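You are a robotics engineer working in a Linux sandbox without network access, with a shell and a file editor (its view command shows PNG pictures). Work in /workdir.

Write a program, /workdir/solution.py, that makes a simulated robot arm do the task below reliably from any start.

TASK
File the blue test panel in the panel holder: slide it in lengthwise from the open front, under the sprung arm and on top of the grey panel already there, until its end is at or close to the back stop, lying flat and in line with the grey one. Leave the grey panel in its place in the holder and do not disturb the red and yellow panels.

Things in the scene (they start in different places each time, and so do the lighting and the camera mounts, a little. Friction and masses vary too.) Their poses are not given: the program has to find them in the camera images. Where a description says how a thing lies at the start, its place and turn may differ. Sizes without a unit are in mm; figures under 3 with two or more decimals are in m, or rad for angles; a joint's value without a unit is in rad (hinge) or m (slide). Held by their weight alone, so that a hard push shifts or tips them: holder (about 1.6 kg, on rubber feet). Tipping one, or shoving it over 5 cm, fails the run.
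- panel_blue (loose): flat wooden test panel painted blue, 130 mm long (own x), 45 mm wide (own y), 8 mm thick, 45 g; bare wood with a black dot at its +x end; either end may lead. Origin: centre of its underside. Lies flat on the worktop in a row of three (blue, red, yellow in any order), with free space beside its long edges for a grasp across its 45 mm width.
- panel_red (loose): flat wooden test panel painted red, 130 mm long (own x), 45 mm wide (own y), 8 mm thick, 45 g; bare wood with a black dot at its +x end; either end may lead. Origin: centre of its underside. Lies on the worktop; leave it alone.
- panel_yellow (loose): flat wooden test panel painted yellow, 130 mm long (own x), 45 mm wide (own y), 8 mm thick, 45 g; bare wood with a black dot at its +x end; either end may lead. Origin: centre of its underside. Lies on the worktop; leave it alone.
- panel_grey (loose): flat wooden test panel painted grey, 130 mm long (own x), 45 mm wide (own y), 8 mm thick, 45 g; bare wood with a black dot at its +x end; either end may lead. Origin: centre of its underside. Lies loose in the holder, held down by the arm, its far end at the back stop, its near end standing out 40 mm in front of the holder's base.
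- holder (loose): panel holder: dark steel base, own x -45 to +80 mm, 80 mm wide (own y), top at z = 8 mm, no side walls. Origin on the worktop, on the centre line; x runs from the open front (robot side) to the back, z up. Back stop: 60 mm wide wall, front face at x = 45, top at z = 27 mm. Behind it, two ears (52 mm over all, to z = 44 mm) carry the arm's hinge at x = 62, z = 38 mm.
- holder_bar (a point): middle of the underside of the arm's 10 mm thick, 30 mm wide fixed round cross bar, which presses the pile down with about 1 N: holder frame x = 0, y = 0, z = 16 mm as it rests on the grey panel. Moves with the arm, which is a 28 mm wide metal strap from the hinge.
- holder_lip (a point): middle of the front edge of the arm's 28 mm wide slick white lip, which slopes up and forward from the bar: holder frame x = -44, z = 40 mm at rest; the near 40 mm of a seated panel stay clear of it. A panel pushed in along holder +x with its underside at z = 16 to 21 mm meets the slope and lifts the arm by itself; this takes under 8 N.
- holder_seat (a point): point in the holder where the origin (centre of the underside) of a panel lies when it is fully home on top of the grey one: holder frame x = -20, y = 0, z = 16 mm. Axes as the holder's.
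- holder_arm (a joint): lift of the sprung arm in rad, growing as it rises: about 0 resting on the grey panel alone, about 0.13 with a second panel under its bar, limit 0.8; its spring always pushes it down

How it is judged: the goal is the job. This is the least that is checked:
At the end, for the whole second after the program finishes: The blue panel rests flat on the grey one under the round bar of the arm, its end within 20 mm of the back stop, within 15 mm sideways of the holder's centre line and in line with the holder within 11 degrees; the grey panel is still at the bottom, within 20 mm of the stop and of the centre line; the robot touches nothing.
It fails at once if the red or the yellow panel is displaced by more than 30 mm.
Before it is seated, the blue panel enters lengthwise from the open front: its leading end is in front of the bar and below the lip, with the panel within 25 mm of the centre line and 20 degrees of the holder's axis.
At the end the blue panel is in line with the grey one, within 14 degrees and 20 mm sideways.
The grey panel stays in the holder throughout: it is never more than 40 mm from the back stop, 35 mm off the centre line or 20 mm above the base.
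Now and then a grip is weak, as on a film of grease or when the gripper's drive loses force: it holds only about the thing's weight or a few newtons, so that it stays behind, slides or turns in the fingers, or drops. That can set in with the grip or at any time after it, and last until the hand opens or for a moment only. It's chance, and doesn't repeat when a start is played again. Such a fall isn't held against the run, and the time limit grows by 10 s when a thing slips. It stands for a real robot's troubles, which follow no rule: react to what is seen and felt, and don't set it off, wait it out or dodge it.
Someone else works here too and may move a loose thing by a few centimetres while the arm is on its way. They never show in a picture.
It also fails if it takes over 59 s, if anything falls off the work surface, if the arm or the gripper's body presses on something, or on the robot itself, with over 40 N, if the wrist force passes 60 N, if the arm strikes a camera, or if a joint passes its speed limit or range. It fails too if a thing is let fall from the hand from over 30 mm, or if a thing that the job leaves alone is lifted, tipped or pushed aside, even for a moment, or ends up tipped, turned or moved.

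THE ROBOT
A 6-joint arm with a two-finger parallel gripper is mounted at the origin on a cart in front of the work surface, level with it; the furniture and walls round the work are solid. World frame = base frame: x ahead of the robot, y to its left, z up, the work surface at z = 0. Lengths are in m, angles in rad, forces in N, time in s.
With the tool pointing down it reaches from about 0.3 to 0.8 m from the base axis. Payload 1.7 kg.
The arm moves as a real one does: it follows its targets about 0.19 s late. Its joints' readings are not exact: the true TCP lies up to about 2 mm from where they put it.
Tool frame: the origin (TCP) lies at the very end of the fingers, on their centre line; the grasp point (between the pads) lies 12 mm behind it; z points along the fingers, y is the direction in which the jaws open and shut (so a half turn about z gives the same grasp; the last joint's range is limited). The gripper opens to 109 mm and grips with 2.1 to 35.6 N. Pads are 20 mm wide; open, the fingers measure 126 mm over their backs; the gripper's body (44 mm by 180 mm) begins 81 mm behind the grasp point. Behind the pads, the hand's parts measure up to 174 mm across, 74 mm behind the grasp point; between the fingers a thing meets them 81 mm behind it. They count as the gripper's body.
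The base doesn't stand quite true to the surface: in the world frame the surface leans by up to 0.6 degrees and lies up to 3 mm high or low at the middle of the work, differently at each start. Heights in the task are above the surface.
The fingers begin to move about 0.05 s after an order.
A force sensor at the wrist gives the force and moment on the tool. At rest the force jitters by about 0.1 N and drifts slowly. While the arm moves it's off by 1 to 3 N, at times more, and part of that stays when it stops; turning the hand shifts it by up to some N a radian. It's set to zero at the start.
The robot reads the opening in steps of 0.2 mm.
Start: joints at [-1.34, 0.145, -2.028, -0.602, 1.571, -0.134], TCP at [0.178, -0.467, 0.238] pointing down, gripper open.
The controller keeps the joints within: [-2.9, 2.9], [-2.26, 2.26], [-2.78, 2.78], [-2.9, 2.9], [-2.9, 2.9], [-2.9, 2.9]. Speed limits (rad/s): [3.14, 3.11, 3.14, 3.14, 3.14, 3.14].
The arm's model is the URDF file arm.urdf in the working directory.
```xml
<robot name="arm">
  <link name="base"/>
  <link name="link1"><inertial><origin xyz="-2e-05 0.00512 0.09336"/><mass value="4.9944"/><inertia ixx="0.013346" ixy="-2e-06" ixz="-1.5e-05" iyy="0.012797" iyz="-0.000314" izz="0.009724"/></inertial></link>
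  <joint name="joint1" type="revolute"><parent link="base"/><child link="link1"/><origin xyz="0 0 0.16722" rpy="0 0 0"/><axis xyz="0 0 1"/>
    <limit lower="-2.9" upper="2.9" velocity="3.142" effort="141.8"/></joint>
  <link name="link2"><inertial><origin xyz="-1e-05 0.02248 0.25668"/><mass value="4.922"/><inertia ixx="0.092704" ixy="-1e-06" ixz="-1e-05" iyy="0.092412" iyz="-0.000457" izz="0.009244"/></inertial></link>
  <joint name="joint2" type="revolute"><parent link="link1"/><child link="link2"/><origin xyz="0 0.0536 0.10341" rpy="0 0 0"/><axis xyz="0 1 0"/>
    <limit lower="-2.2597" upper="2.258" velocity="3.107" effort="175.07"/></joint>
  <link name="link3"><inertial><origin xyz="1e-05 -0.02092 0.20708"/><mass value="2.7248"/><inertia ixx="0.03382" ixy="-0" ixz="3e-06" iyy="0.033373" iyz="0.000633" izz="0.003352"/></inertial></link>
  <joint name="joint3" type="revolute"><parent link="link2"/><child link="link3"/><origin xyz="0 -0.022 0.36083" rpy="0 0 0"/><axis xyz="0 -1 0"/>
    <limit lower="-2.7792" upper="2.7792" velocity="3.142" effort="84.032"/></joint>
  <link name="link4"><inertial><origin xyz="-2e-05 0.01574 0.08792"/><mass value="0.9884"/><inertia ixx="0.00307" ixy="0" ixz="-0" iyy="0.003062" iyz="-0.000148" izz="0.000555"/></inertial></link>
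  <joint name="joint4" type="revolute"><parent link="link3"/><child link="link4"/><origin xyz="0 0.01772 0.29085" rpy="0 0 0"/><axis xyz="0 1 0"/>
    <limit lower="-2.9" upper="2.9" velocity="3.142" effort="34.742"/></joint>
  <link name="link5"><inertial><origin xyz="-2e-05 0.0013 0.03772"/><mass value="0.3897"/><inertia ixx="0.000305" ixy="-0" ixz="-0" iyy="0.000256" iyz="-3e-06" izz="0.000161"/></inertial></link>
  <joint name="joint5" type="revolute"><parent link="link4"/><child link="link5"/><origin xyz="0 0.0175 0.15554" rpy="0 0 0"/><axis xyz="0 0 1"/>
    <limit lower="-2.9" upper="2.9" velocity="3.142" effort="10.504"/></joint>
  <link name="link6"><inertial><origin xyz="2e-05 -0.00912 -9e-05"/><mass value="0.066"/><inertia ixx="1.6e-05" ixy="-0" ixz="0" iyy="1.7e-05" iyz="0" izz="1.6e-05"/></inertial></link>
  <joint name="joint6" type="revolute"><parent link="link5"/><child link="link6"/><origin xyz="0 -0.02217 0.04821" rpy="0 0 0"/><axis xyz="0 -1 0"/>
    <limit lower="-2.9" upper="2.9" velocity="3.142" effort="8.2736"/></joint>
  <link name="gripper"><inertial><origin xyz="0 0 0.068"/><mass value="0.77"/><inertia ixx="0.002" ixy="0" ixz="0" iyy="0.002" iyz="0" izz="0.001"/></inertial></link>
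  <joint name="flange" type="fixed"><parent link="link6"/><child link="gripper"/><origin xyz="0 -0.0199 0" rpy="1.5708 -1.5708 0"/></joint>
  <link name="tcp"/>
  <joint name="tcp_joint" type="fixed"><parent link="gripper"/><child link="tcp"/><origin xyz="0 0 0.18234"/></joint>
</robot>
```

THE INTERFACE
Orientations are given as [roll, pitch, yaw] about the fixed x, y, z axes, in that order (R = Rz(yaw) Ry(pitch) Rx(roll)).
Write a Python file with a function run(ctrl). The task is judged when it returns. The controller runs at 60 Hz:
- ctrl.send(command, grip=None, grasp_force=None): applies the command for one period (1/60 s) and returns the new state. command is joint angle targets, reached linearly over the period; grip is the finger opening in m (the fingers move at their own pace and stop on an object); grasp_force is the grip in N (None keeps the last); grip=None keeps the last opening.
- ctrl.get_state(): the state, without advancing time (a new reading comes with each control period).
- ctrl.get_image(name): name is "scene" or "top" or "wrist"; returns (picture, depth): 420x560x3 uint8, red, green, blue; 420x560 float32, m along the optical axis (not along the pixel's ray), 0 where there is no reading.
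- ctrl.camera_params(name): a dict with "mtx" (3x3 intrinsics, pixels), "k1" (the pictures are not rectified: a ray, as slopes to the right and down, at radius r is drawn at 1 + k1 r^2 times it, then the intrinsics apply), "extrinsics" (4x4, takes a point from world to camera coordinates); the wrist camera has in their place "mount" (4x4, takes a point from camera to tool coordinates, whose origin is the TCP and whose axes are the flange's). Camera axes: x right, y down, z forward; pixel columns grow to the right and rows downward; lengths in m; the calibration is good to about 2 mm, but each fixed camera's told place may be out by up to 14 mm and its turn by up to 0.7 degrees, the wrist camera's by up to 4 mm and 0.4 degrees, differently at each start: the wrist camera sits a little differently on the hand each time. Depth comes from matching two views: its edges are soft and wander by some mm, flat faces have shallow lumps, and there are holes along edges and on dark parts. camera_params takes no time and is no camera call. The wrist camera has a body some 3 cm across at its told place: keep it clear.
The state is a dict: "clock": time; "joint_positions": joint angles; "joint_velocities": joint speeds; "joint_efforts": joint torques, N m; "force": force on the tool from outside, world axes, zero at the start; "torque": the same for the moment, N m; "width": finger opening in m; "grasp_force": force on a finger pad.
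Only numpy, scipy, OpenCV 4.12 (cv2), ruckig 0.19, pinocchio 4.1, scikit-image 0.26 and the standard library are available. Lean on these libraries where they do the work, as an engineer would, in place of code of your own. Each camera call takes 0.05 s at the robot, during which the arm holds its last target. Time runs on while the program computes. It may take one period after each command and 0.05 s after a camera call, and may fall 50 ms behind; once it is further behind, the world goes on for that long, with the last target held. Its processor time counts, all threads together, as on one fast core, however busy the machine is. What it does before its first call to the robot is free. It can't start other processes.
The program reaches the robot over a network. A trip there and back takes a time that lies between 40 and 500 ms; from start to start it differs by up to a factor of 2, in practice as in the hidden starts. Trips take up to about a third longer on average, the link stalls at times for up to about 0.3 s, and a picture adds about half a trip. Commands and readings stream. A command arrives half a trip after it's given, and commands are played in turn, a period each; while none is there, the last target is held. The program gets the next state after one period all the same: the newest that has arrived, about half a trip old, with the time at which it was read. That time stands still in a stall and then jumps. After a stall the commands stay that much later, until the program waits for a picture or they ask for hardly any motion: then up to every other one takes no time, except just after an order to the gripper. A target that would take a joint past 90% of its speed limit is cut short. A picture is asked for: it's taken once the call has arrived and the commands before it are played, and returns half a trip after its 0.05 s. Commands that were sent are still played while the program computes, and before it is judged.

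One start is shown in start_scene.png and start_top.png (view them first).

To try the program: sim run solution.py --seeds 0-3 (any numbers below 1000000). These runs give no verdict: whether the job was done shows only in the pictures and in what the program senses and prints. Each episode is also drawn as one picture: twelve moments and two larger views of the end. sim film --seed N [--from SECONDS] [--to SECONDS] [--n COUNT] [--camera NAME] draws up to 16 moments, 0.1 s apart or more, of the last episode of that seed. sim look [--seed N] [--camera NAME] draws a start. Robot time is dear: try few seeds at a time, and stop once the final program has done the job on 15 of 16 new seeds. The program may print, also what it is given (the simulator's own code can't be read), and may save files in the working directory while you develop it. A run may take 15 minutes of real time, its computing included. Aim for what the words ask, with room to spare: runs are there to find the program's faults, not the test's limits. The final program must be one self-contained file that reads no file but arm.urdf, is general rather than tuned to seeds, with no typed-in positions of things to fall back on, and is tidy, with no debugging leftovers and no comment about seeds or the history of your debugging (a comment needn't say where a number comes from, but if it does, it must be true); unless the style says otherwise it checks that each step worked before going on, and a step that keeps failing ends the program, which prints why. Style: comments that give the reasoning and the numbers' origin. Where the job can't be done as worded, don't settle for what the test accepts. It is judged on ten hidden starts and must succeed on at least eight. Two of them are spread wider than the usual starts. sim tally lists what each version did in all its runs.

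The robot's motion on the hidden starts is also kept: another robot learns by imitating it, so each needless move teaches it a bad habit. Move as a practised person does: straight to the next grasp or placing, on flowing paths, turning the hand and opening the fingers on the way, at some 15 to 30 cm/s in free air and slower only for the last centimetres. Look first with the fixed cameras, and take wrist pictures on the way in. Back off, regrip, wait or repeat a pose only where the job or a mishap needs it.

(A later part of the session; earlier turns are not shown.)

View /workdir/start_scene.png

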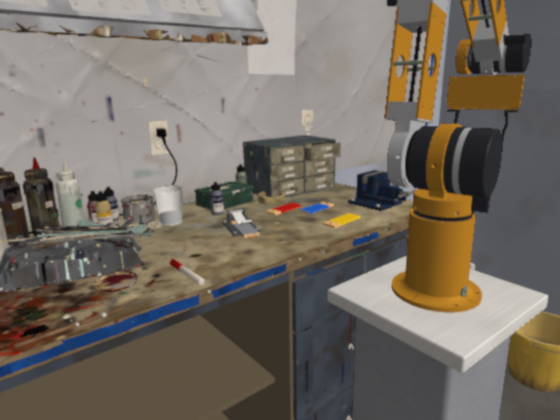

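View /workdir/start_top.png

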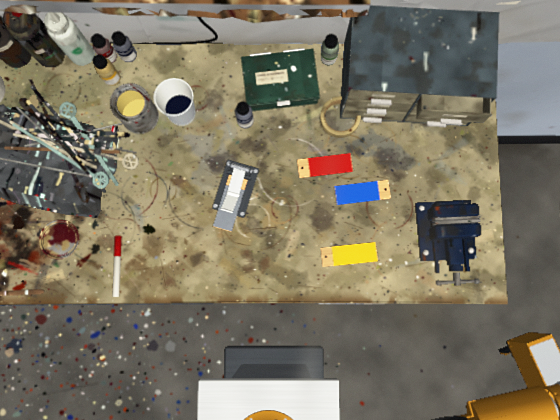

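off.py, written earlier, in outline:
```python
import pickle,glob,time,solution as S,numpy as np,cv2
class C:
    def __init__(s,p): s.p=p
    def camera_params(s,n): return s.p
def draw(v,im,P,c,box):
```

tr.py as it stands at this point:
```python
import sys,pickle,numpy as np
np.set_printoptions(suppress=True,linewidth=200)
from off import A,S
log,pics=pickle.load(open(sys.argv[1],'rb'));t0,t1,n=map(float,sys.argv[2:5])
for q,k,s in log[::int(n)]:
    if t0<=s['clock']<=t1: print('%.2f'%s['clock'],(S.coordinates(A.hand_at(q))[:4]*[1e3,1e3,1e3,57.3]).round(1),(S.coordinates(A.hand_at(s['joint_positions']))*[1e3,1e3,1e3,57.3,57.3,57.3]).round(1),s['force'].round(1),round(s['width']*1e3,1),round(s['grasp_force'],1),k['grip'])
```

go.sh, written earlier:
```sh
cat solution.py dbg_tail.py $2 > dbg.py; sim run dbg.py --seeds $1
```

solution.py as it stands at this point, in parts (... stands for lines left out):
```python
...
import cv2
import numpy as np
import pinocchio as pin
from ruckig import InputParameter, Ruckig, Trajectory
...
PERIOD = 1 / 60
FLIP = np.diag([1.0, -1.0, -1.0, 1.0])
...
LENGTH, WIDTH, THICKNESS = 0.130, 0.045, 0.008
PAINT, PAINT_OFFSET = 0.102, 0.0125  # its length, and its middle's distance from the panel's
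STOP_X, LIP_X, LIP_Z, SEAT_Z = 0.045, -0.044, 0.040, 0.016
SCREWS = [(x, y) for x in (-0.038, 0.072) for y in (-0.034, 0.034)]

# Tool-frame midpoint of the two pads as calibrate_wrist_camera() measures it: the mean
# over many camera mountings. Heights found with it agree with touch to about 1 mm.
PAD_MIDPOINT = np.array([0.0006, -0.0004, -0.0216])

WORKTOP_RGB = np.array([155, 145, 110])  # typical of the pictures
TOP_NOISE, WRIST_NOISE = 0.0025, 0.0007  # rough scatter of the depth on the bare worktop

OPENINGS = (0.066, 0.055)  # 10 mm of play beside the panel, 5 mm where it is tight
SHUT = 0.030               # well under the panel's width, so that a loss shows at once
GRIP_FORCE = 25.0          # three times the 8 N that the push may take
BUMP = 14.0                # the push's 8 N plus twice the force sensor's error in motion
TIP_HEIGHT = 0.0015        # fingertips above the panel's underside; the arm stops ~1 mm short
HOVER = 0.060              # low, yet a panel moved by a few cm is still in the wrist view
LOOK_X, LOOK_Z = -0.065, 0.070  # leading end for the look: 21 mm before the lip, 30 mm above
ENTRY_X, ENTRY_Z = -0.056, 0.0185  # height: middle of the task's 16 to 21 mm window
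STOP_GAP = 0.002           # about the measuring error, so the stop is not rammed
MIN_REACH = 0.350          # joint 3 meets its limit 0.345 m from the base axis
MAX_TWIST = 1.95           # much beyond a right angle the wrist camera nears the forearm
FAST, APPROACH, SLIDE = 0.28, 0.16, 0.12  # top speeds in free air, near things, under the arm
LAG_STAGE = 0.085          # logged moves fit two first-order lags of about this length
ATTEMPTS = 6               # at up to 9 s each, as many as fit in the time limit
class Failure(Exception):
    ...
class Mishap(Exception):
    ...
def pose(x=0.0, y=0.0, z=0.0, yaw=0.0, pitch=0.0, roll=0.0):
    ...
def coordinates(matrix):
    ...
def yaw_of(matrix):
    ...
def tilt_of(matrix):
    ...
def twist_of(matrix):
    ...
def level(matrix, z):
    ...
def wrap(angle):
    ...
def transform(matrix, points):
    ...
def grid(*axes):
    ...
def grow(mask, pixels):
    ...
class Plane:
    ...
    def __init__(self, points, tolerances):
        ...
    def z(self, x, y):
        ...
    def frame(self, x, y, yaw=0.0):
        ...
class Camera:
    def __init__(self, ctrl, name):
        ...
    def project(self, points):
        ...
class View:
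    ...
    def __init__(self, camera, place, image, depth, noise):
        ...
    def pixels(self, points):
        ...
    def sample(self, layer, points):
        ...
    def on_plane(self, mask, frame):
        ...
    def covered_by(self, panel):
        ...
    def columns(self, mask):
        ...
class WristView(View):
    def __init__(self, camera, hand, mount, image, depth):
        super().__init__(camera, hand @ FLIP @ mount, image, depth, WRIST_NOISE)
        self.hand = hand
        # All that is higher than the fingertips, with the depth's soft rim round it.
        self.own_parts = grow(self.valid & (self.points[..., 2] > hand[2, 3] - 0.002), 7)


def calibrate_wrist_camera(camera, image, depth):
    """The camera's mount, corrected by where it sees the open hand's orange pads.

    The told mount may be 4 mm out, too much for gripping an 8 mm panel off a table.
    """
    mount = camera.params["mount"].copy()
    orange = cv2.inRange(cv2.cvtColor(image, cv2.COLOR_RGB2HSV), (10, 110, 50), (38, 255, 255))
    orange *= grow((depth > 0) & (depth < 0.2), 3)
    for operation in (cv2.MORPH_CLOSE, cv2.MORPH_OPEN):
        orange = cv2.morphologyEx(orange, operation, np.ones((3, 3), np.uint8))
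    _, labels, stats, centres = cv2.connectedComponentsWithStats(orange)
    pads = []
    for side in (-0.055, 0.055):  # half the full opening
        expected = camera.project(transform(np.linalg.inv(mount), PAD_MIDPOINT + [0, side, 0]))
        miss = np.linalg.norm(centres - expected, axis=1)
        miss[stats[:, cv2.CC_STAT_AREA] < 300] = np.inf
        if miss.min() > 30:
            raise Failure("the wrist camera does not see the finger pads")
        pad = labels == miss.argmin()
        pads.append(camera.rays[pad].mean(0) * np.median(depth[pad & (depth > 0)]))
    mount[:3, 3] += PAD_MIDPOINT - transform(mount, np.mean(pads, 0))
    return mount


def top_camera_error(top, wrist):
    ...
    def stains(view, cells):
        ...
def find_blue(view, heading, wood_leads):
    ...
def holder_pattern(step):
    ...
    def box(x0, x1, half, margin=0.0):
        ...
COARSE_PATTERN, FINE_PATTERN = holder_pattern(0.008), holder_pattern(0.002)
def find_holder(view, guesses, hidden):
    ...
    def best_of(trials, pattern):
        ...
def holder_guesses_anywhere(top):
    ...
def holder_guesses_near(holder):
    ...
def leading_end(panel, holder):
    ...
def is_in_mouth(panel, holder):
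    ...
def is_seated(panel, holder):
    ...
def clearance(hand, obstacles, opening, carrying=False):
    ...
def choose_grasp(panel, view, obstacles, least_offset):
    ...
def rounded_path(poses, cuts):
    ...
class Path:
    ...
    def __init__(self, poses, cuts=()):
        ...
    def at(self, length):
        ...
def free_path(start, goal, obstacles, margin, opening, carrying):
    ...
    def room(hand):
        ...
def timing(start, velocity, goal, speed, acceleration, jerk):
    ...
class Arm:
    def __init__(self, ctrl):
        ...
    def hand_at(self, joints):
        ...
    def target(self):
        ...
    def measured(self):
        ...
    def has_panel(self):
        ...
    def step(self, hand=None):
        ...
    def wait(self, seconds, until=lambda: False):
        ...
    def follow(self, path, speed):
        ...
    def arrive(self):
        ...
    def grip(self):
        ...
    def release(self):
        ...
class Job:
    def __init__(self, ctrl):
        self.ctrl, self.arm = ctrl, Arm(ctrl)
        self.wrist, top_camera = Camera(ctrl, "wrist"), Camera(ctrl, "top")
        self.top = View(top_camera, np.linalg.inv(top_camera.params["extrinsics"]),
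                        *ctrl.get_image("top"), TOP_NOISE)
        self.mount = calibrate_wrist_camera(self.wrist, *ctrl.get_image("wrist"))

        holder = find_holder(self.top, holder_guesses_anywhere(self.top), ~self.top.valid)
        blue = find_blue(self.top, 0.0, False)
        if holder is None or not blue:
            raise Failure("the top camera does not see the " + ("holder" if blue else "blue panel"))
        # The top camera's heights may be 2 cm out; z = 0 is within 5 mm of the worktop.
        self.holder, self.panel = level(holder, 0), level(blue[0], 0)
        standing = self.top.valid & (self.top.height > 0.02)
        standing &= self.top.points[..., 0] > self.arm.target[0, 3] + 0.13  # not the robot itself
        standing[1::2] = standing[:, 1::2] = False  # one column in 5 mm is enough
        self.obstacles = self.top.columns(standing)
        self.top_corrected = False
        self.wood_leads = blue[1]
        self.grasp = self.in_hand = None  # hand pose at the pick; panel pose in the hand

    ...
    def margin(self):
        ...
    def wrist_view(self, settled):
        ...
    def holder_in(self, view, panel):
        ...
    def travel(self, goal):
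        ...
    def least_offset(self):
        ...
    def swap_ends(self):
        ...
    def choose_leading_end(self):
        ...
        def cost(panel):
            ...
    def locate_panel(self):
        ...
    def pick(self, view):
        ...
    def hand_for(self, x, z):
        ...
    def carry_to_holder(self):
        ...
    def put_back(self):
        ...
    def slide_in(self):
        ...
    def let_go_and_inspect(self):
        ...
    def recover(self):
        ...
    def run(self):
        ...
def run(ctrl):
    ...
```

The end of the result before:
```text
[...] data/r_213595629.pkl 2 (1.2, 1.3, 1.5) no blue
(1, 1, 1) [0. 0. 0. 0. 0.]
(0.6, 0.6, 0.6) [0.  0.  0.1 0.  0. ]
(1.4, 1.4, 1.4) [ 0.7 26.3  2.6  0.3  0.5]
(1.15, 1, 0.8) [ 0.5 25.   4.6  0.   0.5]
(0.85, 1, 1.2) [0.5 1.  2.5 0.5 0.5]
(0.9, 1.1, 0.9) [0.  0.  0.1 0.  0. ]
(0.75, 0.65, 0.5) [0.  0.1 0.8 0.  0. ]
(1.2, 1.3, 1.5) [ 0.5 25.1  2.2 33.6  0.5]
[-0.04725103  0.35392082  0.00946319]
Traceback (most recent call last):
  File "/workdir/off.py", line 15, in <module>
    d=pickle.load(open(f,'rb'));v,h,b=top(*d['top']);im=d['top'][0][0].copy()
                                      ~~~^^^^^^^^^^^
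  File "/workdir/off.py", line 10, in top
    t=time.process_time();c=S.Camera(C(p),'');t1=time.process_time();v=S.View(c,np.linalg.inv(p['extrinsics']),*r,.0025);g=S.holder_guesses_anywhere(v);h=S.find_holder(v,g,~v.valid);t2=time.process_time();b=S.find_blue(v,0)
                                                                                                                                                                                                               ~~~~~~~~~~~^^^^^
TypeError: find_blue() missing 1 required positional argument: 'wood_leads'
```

```bash
cd /workdir; cat > padt.py <<'E'
import pickle,glob,numpy as np,cv2
from off import *
G=[(1,1,1),(.6,.6,.6),(1.4,1.4,1.4),(1.15,1,.8),(.85,1,1.2),(.9,1.1,.9),(.75,.65,.5),(1.2,1.3,1.5)]
D=[pickle.load(open(f,'rb'))['wrist'] for f in sorted(glob.glob('data/p_*.pkl'))];w=S.Camera(C(D[0][1]),'')
Q=[pickle.load(open(f,'rb'))[0]['w0'] for f in sorted(glob.glob('data/q_*.pkl'))]
def mid(image,depth,smin,gr,hull):
    mount=w.params['mount']
    o=cv2.inRange(cv2.cvtColor(image,cv2.COLOR_RGB2HSV),(10,smin,50),(38,255,255));o*=S.grow((depth>0)&(depth<.18),gr)
    o*=depth<.2
    for op in(cv2.MORPH_CLOSE,cv2.MORPH_OPEN):o=cv2.morphologyEx(o,op,np.ones((3,3),'u1'))
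    _,l,st,c=cv2.connectedComponentsWithStats(o);P=[]
    for s in(-.055,.055):
        e=w.project(S.transform(np.linalg.inv(mount),S.PAD_MIDPOINT+[0,s,0]));m=np.linalg.norm(c-e,axis=1);m[st[:,4]<300]=np.inf;p=l==m.argmin()
        if hull:p=cv2.fillConvexPoly(np.zeros(p.shape,'u1'),cv2.convexHull(cv2.findNonZero(p.astype('u1'))),1)>0
        P.append(w.rays[p].mean(0)*np.median(depth[p&(depth>0)]))
    return S.transform(mount,np.mean(P,0))*1e3
for a in((110,3,0),(110,3,1),(80,2,0),(80,2,1),(60,2,1)):
    R=np.array([[mid(np.clip(r[0]*np.array(k),0,255).astype('u1'),r[1],*a) for k in G] for r,_ in D])
    print(a,R[:,0].mean(0).round(2),np.abs(R-R[:,:1])[...,2].max(0).round(1),np.abs(R-R[:,:1])[...,:2].max((0,2)).round(1),[round(mid(*q[0],*a)[2]-R[:,0,2].mean(),2) for q in Q])
E
python padt.py
```

```text
(110, 3, 0) [  0.69  -0.75 -21.69] [0.  0.1 2.6 5.1 2.4 0.1 1.2 2.7] [0.  0.1 0.3 1.2 0.6 0.  1.5 0.4] [np.float64(-0.25), np.float64(0.2), np.float64(-0.3)]
(110, 3, 1) [  0.65  -0.74 -21.76] [0.  0.1 1.9 5.4 1.8 0.1 1.7 2.1] [0.  0.1 0.1 1.3 0.4 0.1 1.5 0.4] [np.float64(-0.24), np.float64(0.2), np.float64(-0.34)]
(80, 2, 0) [  0.74  -0.77 -21.69] [ 0.   0.1  0.  89.8  2.4  0.1  1.6  2. ] [ 0.   0.1  0.  28.6  0.2  0.1  2.2  0.2] [np.float64(-0.26), np.float64(0.2), np.float64(-0.14)]
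(80, 2, 1) [  0.7   -0.77 -21.75] [ 0.   0.2  0.  82.4  1.6  0.1  3.5  0.5] [ 0.   0.1  0.  29.3  0.2  0.1  2.5  0.1] [np.float64(-0.33), np.float64(0.18), np.float64(-0.17)]
(60, 2, 1) [  0.73  -0.78 -21.72] [ 0.   0.2  0.1 82.3  1.7  2.4  3.5  0.2] [ 0.   0.1  0.  30.6  0.2  0.8  2.4  0.1] [np.float64(-0.32), np.float64(0.17), np.float64(-0.14)]
```

```bash
cd /workdir; python - <<'E'
s=open('padt.py').read()
s=s.replace("    mount=w.params['mount']\n","    mount=w.params['mount'];image=cv2.convertScaleAbs(S.WristView(w,H0,mount,image,depth).rgb)\n").replace("def mid","H0=A.hand_at(np.array([-1.34,.1456,-2.029,-.602,1.571,-.134]))\ndef mid").replace("(110,3,0),(110,3,1),(80,2,0),(80,2,1),(60,2,1)","(110,3,0),(110,3,1),(90,3,1),(75,2,1)")
open('padt.py','w').write(s)
E
python padt.py
```

```text
(110, 3, 0) [  0.71  -0.76 -21.7 ] [0.  0.  0.8 0.  0.  0.  0.  0. ] [0.  0.  0.6 0.  0.  0.  0.  0. ] [np.float64(-0.24), np.float64(0.21), np.float64(-0.19)]
(110, 3, 1) [  0.67  -0.75 -21.77] [0.  0.  1.2 0.  0.  0.  0.  0. ] [0.  0.  0.8 0.  0.  0.  0.  0. ] [np.float64(-0.28), np.float64(0.17), np.float64(-0.19)]
(90, 3, 1) [  0.69  -0.76 -21.75] [0. 0. 7. 0. 0. 0. 0. 0.] [0.  0.  2.1 0.  0.  0.  0.  0. ] [np.float64(-0.35), np.float64(0.16), np.float64(-0.21)]
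(75, 2, 1) [  0.76  -0.81 -21.83] [0.  0.1 8.  1.2 0.  0.6 0.2 0.3] [0.  0.1 2.2 0.4 0.3 0.2 0.  0.7] [np.float64(-0.24), np.float64(0.25), np.float64(-0.12)]
```

```bash
cd /workdir; python - <<'E'
s=open('solution.py').read()
def R(a,b,n=1):
    global s
    assert s.count(a)==n,a; s=s.replace(a,b)
R("def calibrate_wrist_camera(camera, image, depth):","def calibrate_wrist_camera(camera, hand, image, depth):")
R('''    orange = cv2.inRange(cv2.cvtColor(image, cv2.COLOR_RGB2HSV), (10, 110, 50), (38, 255, 255))
    orange *= grow((depth > 0) & (depth < 0.2), 3)
''','''    balanced = cv2.convertScaleAbs(WristView(camera, hand, mount, image, depth).rgb)
    orange = cv2.inRange(cv2.cvtColor(balanced, cv2.COLOR_RGB2HSV), (10, 110, 50), (38, 255, 255))
    # The pads are about 0.15 m from the camera; holes in the depth count if they are close by.
    orange *= grow((depth > 0) & (depth < 0.18), 3) & (depth < 0.2)
''')
R("calibrate_wrist_camera(self.wrist, *","calibrate_wrist_camera(self.wrist, self.arm.measured, *")
R("[0.0006, -0.0004, -0.0216]","[0.0007, -0.0007, -0.0217]")
open('solution.py','w').write(s)
E
sim run solution.py --seeds 100-107
```

```text
seed 100: ran (13.35 s, 0.38 s of it while the program computed)
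  peaks (forces smoothed over 0.04 s; joint_speed as a share of its limit): {'wrist_N': 5.55, 'joint_speed': 0.2}
  printed:
    panel 2.0 mm from the stop, 0.7 mm off the centre line, turned 0.2 degrees
    done: the blue panel is filed
seed 101: ran (13.46 s, 0.39 s of it while the program computed)
  peaks (forces smoothed over 0.04 s; joint_speed as a share of its limit): {'wrist_N': 3.93, 'joint_speed': 0.17}
  printed:
    panel 4.2 mm from the stop, 2.7 mm off the centre line, turned 0.4 degrees
    done: the blue panel is filed
seed 102: ran (14.46 s, 0.42 s of it while the program computed)
  peaks (forces smoothed over 0.04 s; joint_speed as a share of its limit): {'wrist_N': 6.04, 'joint_speed': 0.26}; upsets: ['panel_blue was moved 26 mm at 2.7 s']
  printed:
    panel 2.0 mm from the stop, 1.5 mm off the centre line, turned 0.1 degrees
    done: the blue panel is filed
seed 103: ran (12.92 s, 0.38 s of it while the program computed)
  peaks (forces smoothed over 0.04 s; joint_speed as a share of its limit): {'wrist_N': 5.56, 'joint_speed': 0.25}; upsets: ['panel_blue was moved 18 mm at 2.5 s']
  printed:
    panel 2.4 mm from the stop, 2.3 mm off the centre line, turned 0.7 degrees
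    done: the blue panel is filed
seed 104: ran (12.66 s, 0.38 s of it while the program computed)
  peaks (forces smoothed over 0.04 s; joint_speed as a share of its limit): {'wrist_N': 5.86, 'joint_speed': 0.43}
  printed:
    panel 2.6 mm from the stop, 0.5 mm off the centre line, turned -0.0 degrees
    done: the blue panel is filed
seed 105: ran (12.15 s, 0.24 s of it while the program computed)
  peaks (forces smoothed over 0.04 s; joint_speed as a share of its limit): {'wrist_N': 6.13, 'joint_speed': 0.21}; upsets: ['panel_blue was moved 29 mm at 2.0 s']
  printed:
    panel 2.7 mm from the stop, 0.5 mm off the centre line, turned -0.0 degrees
    done: the blue panel is filed
seed 106: ran (12.92 s, 0.28 s of it while the program computed)
  peaks (forces smoothed over 0.04 s; joint_speed as a share of its limit): {'wrist_N': 6.25, 'joint_speed': 0.19}
  printed:
    panel 1.8 mm from the stop, 1.3 mm off the centre line, turned 0.1 degrees
    done: the blue panel is filed
seed 107: ran (12.91 s, 0.33 s of it while the program computed)
  peaks (forces smoothed over 0.04 s; joint_speed as a share of its limit): {'wrist_N': 7.19, 'joint_speed': 0.52}
  printed:
    panel 2.6 mm from the stop, 0.7 mm off the centre line, turned 0.2 degrees
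    done: the blue panel is filed
seed 100 drawn, picture: /workdir/pics/film_63_100.png
seed 101 drawn, picture: /workdir/pics/film_63_101.png
seed 102 drawn, picture: /workdir/pics/film_63_102.png
seed 103 drawn, picture: /workdir/pics/film_63_103.png
seed 104 drawn, picture: /workdir/pics/film_63_104.png
seed 105 drawn, picture: /workdir/pics/film_63_105.png
seed 106 drawn, picture: /workdir/pics/film_63_106.png
seed 107 drawn, picture: /workdir/pics/film_63_107.png
8 run
```

```bash
cd /workdir; sim run solution.py --seeds 108-115 | grep -v drawn; python - <<'E'
import cv2,glob,numpy as np
ims=[]
for s in range(100,116):
    im=cv2.imread(sorted(glob.glob(f'pics/film_*_{s}.png'))[-1])[675:]
    ims.append(np.hstack([im[0:300,200:360],cv2.resize(im[120:330,770:1060],(290,300*210//300)).repeat(1,0) if 0 else cv2.copyMakeBorder(im[110:340,760:1060],35,35,0,0,0)]))
cv2.imwrite('o.png',np.vstack([np.hstack(ims[i:i+4]) for i in range(0,16,4)]))
E
```

View /workdir/o.png

```text
seed 108: ran (16.37 s, 0.36 s of it while the program computed)
  peaks (forces smoothed over 0.04 s; joint_speed as a share of its limit): {'wrist_N': 4.84, 'joint_speed': 0.35}; upsets: ['panel_blue was moved 27 mm at 6.6 s']
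  printed:
    panel 2.6 mm from the stop, 0.4 mm off the centre line, turned 0.7 degrees
    done: the blue panel is filed
seed 109: ran (14.25 s, 0.47 s of it while the program computed)
  peaks (forces smoothed over 0.04 s; joint_speed as a share of its limit): {'wrist_N': 3.75, 'joint_speed': 0.36}
  printed:
    panel 3.3 mm from the stop, -0.3 mm off the centre line, turned -0.4 degrees
    done: the blue panel is filed
seed 110: ran (12.67 s, 0.35 s of it while the program computed)
  peaks (forces smoothed over 0.04 s; joint_speed as a share of its limit): {'wrist_N': 4.47, 'joint_speed': 0.26}
  printed:
    panel 2.5 mm from the stop, -0.4 mm off the centre line, turned -0.0 degrees
    done: the blue panel is filed
seed 111: ran (12.13 s, 0.33 s of it while the program computed)
  peaks (forces smoothed over 0.04 s; joint_speed as a share of its limit): {'wrist_N': 5.44, 'joint_speed': 0.19}
  printed:
    panel 2.2 mm from the stop, 1.2 mm off the centre line, turned 0.1 degrees
    done: the blue panel is filed
seed 112: ran (13.67 s, 0.26 s of it while the program computed)
  peaks (forces smoothed over 0.04 s; joint_speed as a share of its limit): {'wrist_N': 3.86, 'joint_speed': 0.26}
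  printed:
    panel 3.3 mm from the stop, 2.2 mm off the centre line, turned -0.1 degrees
    done: the blue panel is filed
seed 113: ran (12.45 s, 0.28 s of it while the program computed)
  peaks (forces smoothed over 0.04 s; joint_speed as a share of its limit): {'wrist_N': 4.6, 'joint_speed': 0.24}
  printed:
    panel 2.6 mm from the stop, 0.2 mm off the centre line, turned -0.9 degrees
    done: the blue panel is filed
seed 114: ran (12.37 s, 0.34 s of it while the program computed)
  peaks (forces smoothed over 0.04 s; joint_speed as a share of its limit): {'wrist_N': 6.44, 'joint_speed': 0.23}
  printed:
    panel 2.7 mm from the stop, 1.6 mm off the centre line, turned 0.1 degrees
    done: the blue panel is filed
seed 115: ran (12.84 s, 0.42 s of it while the program computed)
  peaks (forces smoothed over 0.04 s; joint_speed as a share of its limit): {'wrist_N': 3.94, 'joint_speed': 0.21}
  printed:
    panel 3.9 mm from the stop, 2.4 mm off the centre line, turned 0.6 degrees
    done: the blue panel is filed
8 run
```

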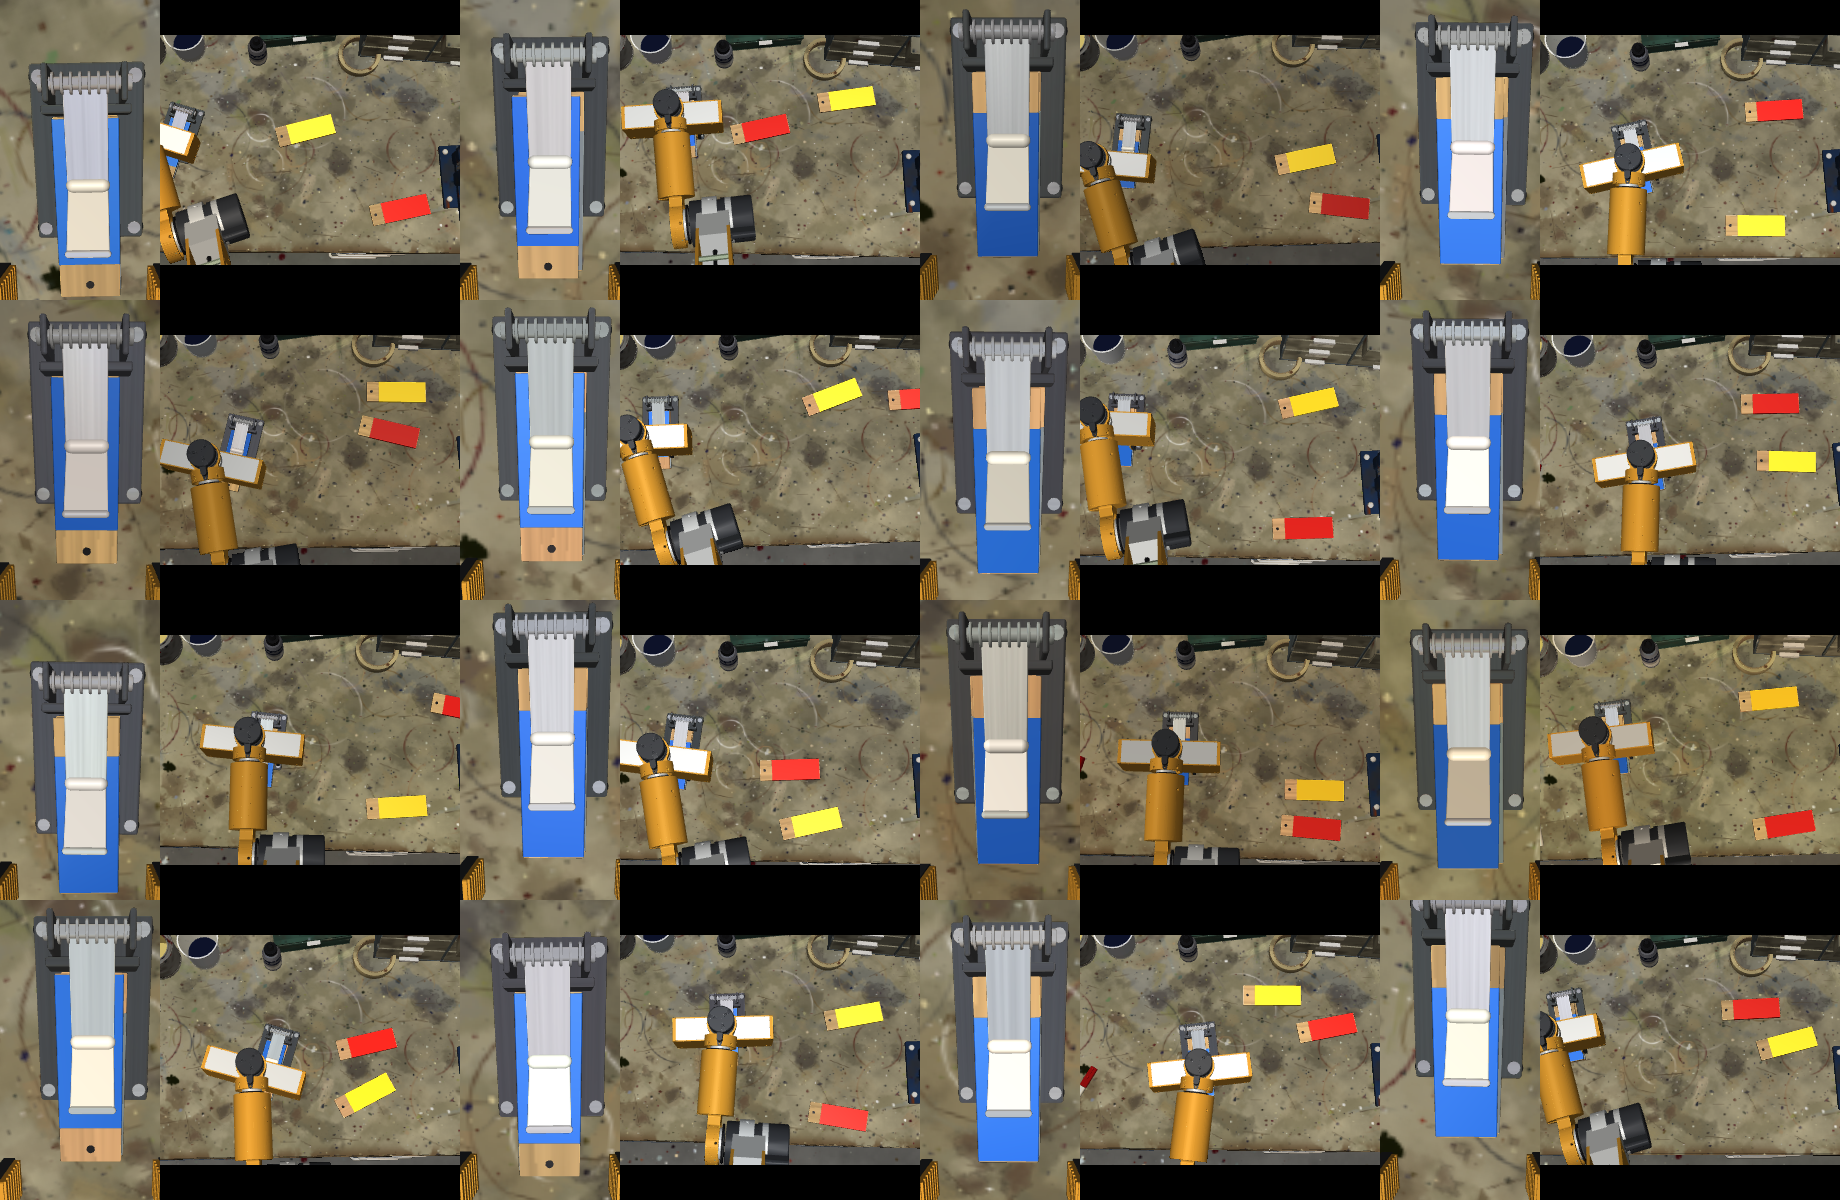

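```bash
cd /workdir; sh go.sh 108 > l.txt; cut -c1-170 l.txt; f=$(grep -o 'data/r_.*pkl' l.txt); python tr.py $f 0 12 15 | cut -d']' -f1; python - $f <<'E'
import sys,pickle,cv2,numpy as np
log,pics=pickle.load(open(sys.argv[1],'rb'));ims=[p[1][0] for i,p in enumerate(pics) if i!=1]
while len(ims)%3: ims.append(ims[0]*0)
cv2.imwrite('o.png',np.vstack([np.hstack(ims[i:i+3]) for i in range(0,len(ims),3)])[:,:,::-1])
E
```

View /workdir/o.png

```text
seed 108: ran (16.36 s, 0.34 s of it while the program computed)
  peaks (forces smoothed over 0.04 s; joint_speed as a share of its limit): {'wrist_N': 5.22, 'joint_speed': 0.35}; upsets: ['panel_blue was moved 27 mm at 6.6 s']
  printed:
      locate_panel 0.00-4.81 dF=2.6 ([632.2, -126.6, 4.2, 52.7, -0.4, -0.4], True, 'holder', [538.2, 73.9, 0.0, -4.7])
      pick 4.81-8.53 dF=2.0 ([0.0, 0.0, -1.5], 0.04446, 25.0, 6.7)
      carry_to_holder 8.53-10.97 dF=4.3 ([-26.0, 0.8, -2.4, 0.1, -0.9, 0.0], [536.7, 73.9, 5.1, -4.3, -0.8, 0.1])
      slide_in 10.97-12.84 dF=3.1 
      let_go_and_inspect 12.84-14.88 dF=3.9 ([-23.5, -0.8, 16.6, 0.9, 0.0, 0.0], [537.7, 74.4, 4.6, -4.7, -0.7, 0.1])
    panel 3.5 mm from the stop, 0.2 mm off the centre line, turned 0.9 degrees
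    done: the blue panel is filed
    data/r_214202908.pkl
seed 108 drawn, picture: /workdir/pics/film_72_108.png
1 run
0.68 [ 178.3 -466.6  237.7  -69.1
0.89 [ 178.3 -466.6  248.5  -69.1
1.18 [ 178.3 -466.6  298.7  -69.1
1.43 [ 178.3 -466.6  368.3  -69.1
1.64 [ 187.5 -459.9  434.   -66.6
1.93 [ 232.4 -427.3  450.   -54.7
2.15 [ 279.4 -393.2  450.   -42.2
2.42 [ 326.3 -359.1  450.   -29.7
2.67 [ 373.2 -325.   450.   -17.3
2.92 [ 420.1 -290.9  450.    -4.8
3.18 [ 467.  -256.8  450.     7.7
3.42 [ 513.9 -222.7  450.    20.2
3.67 [ 560.8 -188.7  450.    32.7
3.92 [ 606.1 -155.7  450.    44.7
4.18 [ 631.2 -137.5  450.    51.4
4.42 [ 633.8 -135.6  450.    52.1
4.97 [ 633.8 -135.5  445.3   52.1
5.26 [ 633.6 -134.8  412.3   52.1
5.52 [ 633.4 -133.9  372.3   52.2
5.77 [ 633.2 -133.   332.3   52.2
6.02 [ 633.  -132.2  292.3   52.3
6.26 [ 632.9 -131.3  252.3   52.4
6.52 [ 632.7 -130.4  212.4   52.4
6.77 [ 632.5 -129.5  172.4   52.5
7.00 [ 632.3 -128.7  132.4   52.6
7.27 [ 632.1 -127.8   92.4   52.6
7.52 [ 631.9 -127.    52.4   52.7
7.77 [ 632.1 -126.6   15.4   52.7
8.02 [ 632.2 -126.6    5.7   52.7
8.25 [ 632.2 -126.6    5.7   52.7
8.51 [ 632.2 -126.6    5.7   52.7
8.77 [ 632.2 -126.6   13.1   52.7
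8.98 [ 624.6 -119.5   54.5   50.8
9.26 [583.5 -80.6  71.5  40.2
9.48 [539.6 -39.2  71.5  28.9
9.76 [495.7   2.3  71.5  17.7
10.01 [451.9  43.7  71.5   6.4
10.25 [417.8  76.   71.5  -2.4
10.51 [408.6  84.6  71.5  -4.7
11.07 [408.9  84.6  71.   -4.7
11.31 [419.9  83.1  55.3  -4.6
11.57 [438.2  80.8  31.8  -4.4
11.82 [466.4  78.4  24.5  -4.4
```

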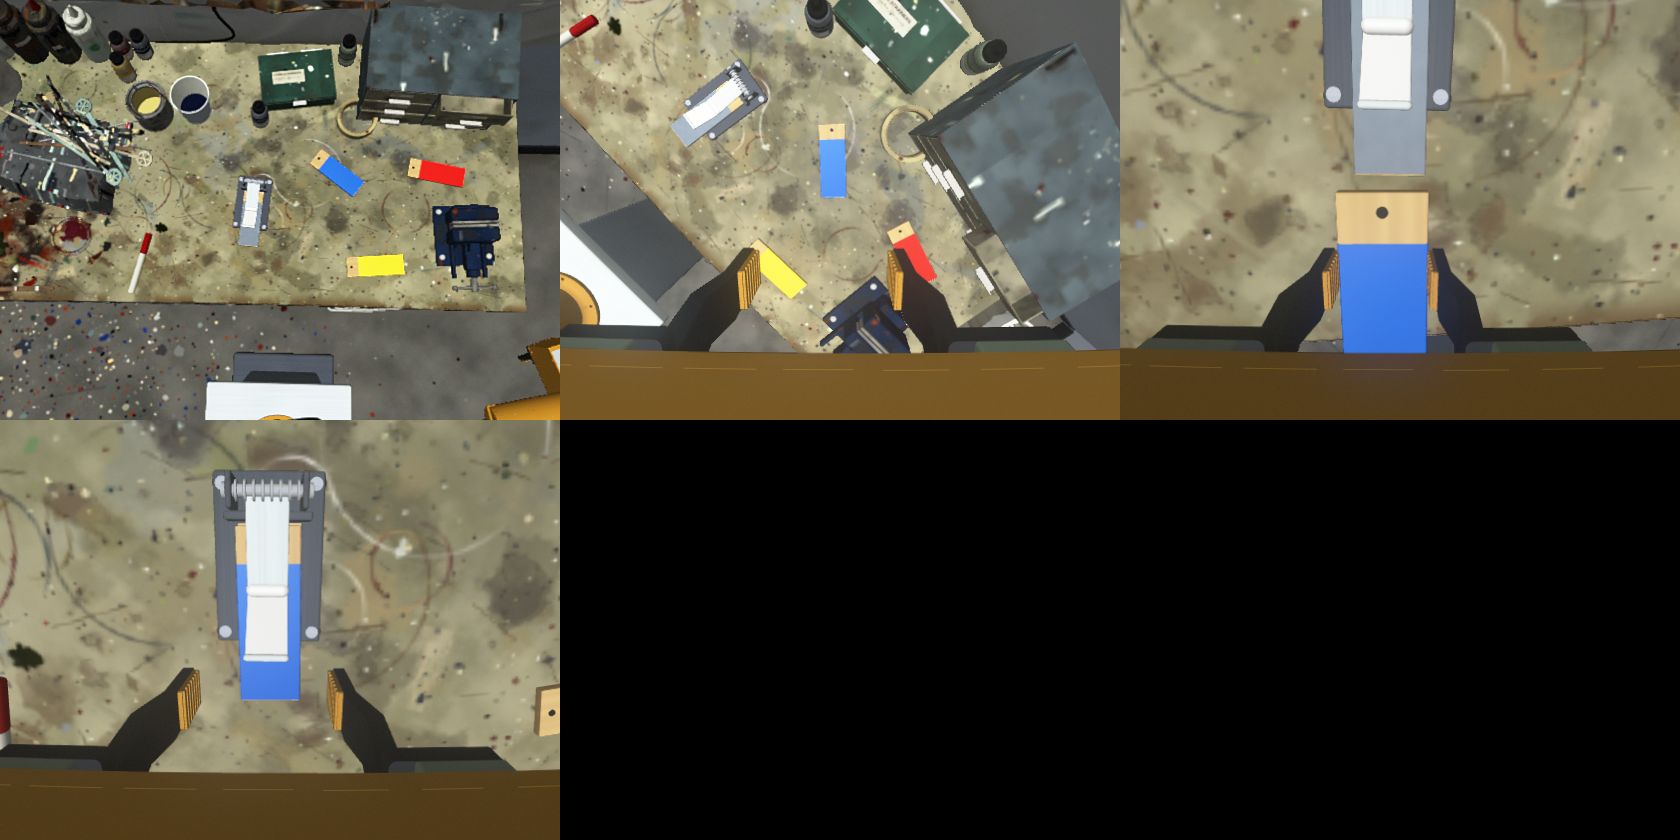

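```bash
cd /workdir; cat > an4.py <<'E'
import pickle,glob,numpy as np,cv2
from off import *
log,pics=pickle.load(open('data/r_214202908.pkl','rb'));p=pics[0];v=S.View(S.Camera(C(p[2]),''),np.linalg.inv(p[2]['extrinsics']),*p[1],.0025)
m=v.valid&(v.height>.1)&(np.abs(v.points[...,:2]-[.634,-.135]).max(-1)<.13)
for r,c in np.argwhere(m)[::max(1,m.sum()//15)]: print(r,c,v.points[r,c].round(3),p[1][1][r,c])
print(m.sum())
tops=[pickle.load(open(f,'rb'))['top'] for f in sorted(glob.glob('data/p_*.pkl'))]+[p[1:3]]
im=np.zeros((700,1000,3),'u1')
for r,pp in tops:
    v=S.View(S.Camera(C(pp),''),np.linalg.inv(pp['extrinsics']),*r,.0025);P=v.columns(v.valid&(v.height>.02));P=P[(P[:,0]>.3)&(P[:,0]<1)&(abs(P[:,1])<.45)]
    im[np.clip(699-P[:,2]*1e3,0,699).astype(int),(P[:,0]*999).astype(int)]=255
cv2.imwrite('o.png',im)
E
python an4.py
```

View /workdir/o.png

```text
0 279 [ 0.751 -0.005  0.555] 0.87057906
0 351 [ 0.753 -0.111  0.554] 0.8703791
1 314 [ 0.755 -0.057  0.548] 0.87725335
1 387 [ 0.759 -0.166  0.543] 0.88172287
2 352 [ 0.75  -0.113  0.554] 0.87015146
3 315 [ 0.754 -0.059  0.544] 0.8814675
4 281 [ 0.745 -0.008  0.555] 0.8696267
4 355 [ 0.76  -0.12   0.532] 0.89325655
5 320 [ 0.757 -0.067  0.533] 0.89254946
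6 303 [ 0.75  -0.041  0.542] 0.8831786
7 303 [ 0.752 -0.041  0.535] 0.8899447
9 291 [ 0.756 -0.023  0.522] 0.9041217
96 398 [ 0.761 -0.251  0.17 ] 0.0
100 392 [ 0.759 -0.242  0.151] 1.2662429
103 392 [ 0.759 -0.245  0.134] 1.2828202
106 395 [ 0.763 -0.256  0.107] 1.3100116
1092
```

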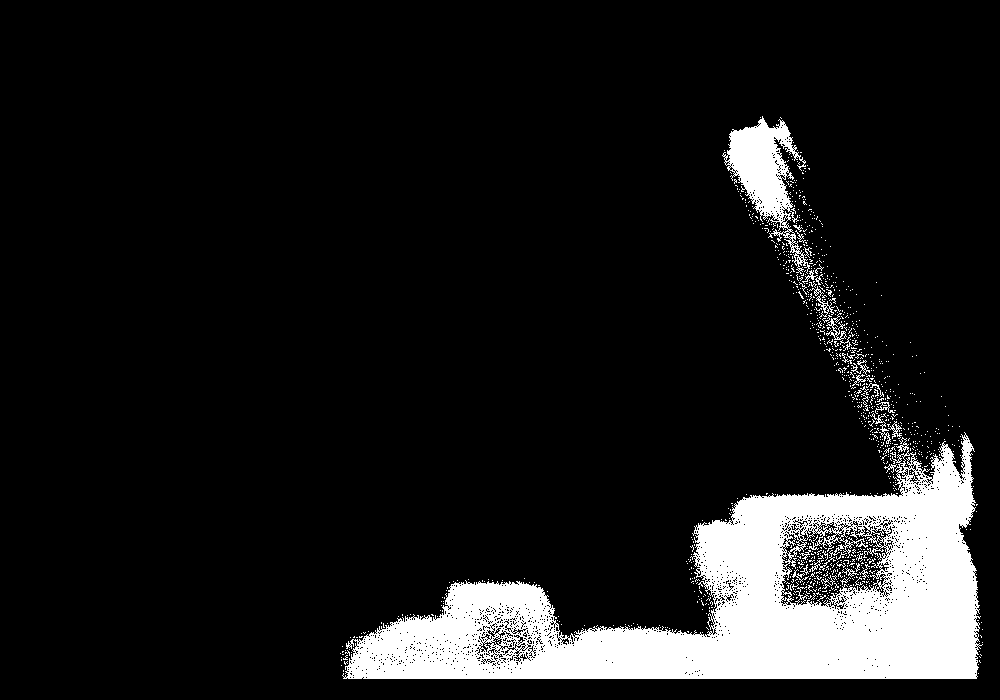

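```bash
cd /workdir; python - <<'E'
s=open('solution.py').read()
def R(a,b,n=1):
    global s
    assert s.count(a)==n,a; s=s.replace(a,b)
R('''        standing = self.top.valid & (self.top.height > 0.02)
''','''        # What is over 0.35 m up hangs above the bench, and the hand passes under it.
        standing = self.top.valid & (self.top.height > 0.02) & (self.top.height < 0.35)
''')
open('solution.py','w').write(s)
E
cat > sweep.py <<'E'
import pickle,glob,numpy as np,time,collections
from off import *
rng=np.random.default_rng(0);q0=np.array([-1.34,.1456,-2.029,-.602,1.571,-.134]);H0=A.hand_at(q0)
class Ct:
    def get_state(s): return dict(joint_positions=q0,width=.1,force=np.zeros(3))
    def send(s,q,**k): return dict(joint_positions=q,width=.045,force=np.zeros(3))
class V:
    own_parts=np.zeros((2,2),bool);surface=S.Plane(np.c_[rng.random((9,2)),np.zeros(9)],[1])
    def sample(s,*a): return np.ones(1)
st=collections.Counter()
for f in sorted(glob.glob('data/p_*.pkl')):
    r,p=pickle.load(open(f,'rb'))['top'];v=S.View(S.Camera(C(p),''),np.linalg.inv(p['extrinsics']),*r,.0025);h=S.level(S.find_holder(v,S.holder_guesses_anywhere(v),~v.valid),0);b=S.level(S.find_blue(v,0,False)[0],0)
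    m=v.valid&(v.height>.02)&(v.height<.35)&(v.points[...,0]>.308);m[1::2]=m[:,1::2]=False;O=v.columns(m)
    for i in range(9):
        j=S.Job.__new__(S.Job);j.arm=a=S.Arm(Ct());j.obstacles=O;j.top_corrected=False;j.wood_leads=False;j.holder=h;j.panel=b
        if i:
            j.panel=S.pose(rng.uniform(.37,.68),rng.uniform(-.3,-.04),0,rng.uniform(-3,3))
            if S.clearance(j.panel,O,.045,True)<.012: continue
        try:
            j.choose_leading_end();hv=S.level(j.panel,.06)
            while S.clearance(hv,O,.066)<.03: hv[2,3]+=.01
            t=time.process_time();P=S.free_path(a.target,hv,O,.03,.066,False);t=time.process_time()-t;a.follow(P,.28);j.top_corrected=True
            g,op=S.choose_grasp(j.panel,V(),O[O[:,2]>.06],j.least_offset());a.follow(S.Path([hv,g]),.16);j.in_hand=np.linalg.inv(g)@j.panel
            P2=S.free_path(a.target,j.hand_for(S.LOOK_X,S.LOOK_Z),O,.02,.045,True);a.follow(P2,.28);j.slide_in()
            o=(round(hv[2,3],2),round(P.points[:,2].max(),2),round(P2.points[:,2].max(),2));st[(i>0,)+o]+=1
            if o[0]>.12 or o[2]>.125: print(o,S.coordinates(j.panel)[:4].round(2),round(j.in_hand[0,3],3),round(t,3))
        except S.Failure as e: print('FAIL',i,e,S.coordinates(j.panel)[:4].round(3));st['fail']+=1
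for k in sorted(st,key=str): print(k,st[k])
E
python sweep.py | sed 's/np.float64//g'
```

```text
((0.13), (0.24), (0.07)) [ 0.67 -0.12  0.    0.9 ] 0.0 0.019
(False, (0.06), (0.24), (0.07)) 20
(False, (0.07), (0.24), (0.07)) 2
(False, (0.1), (0.24), (0.07)) 2
(True, (0.06), (0.24), (0.07)) 149
(True, (0.08), (0.24), (0.07)) 1
(True, (0.09), (0.24), (0.07)) 1
(True, (0.1), (0.24), (0.07)) 1
(True, (0.13), (0.24), (0.07)) 1
```

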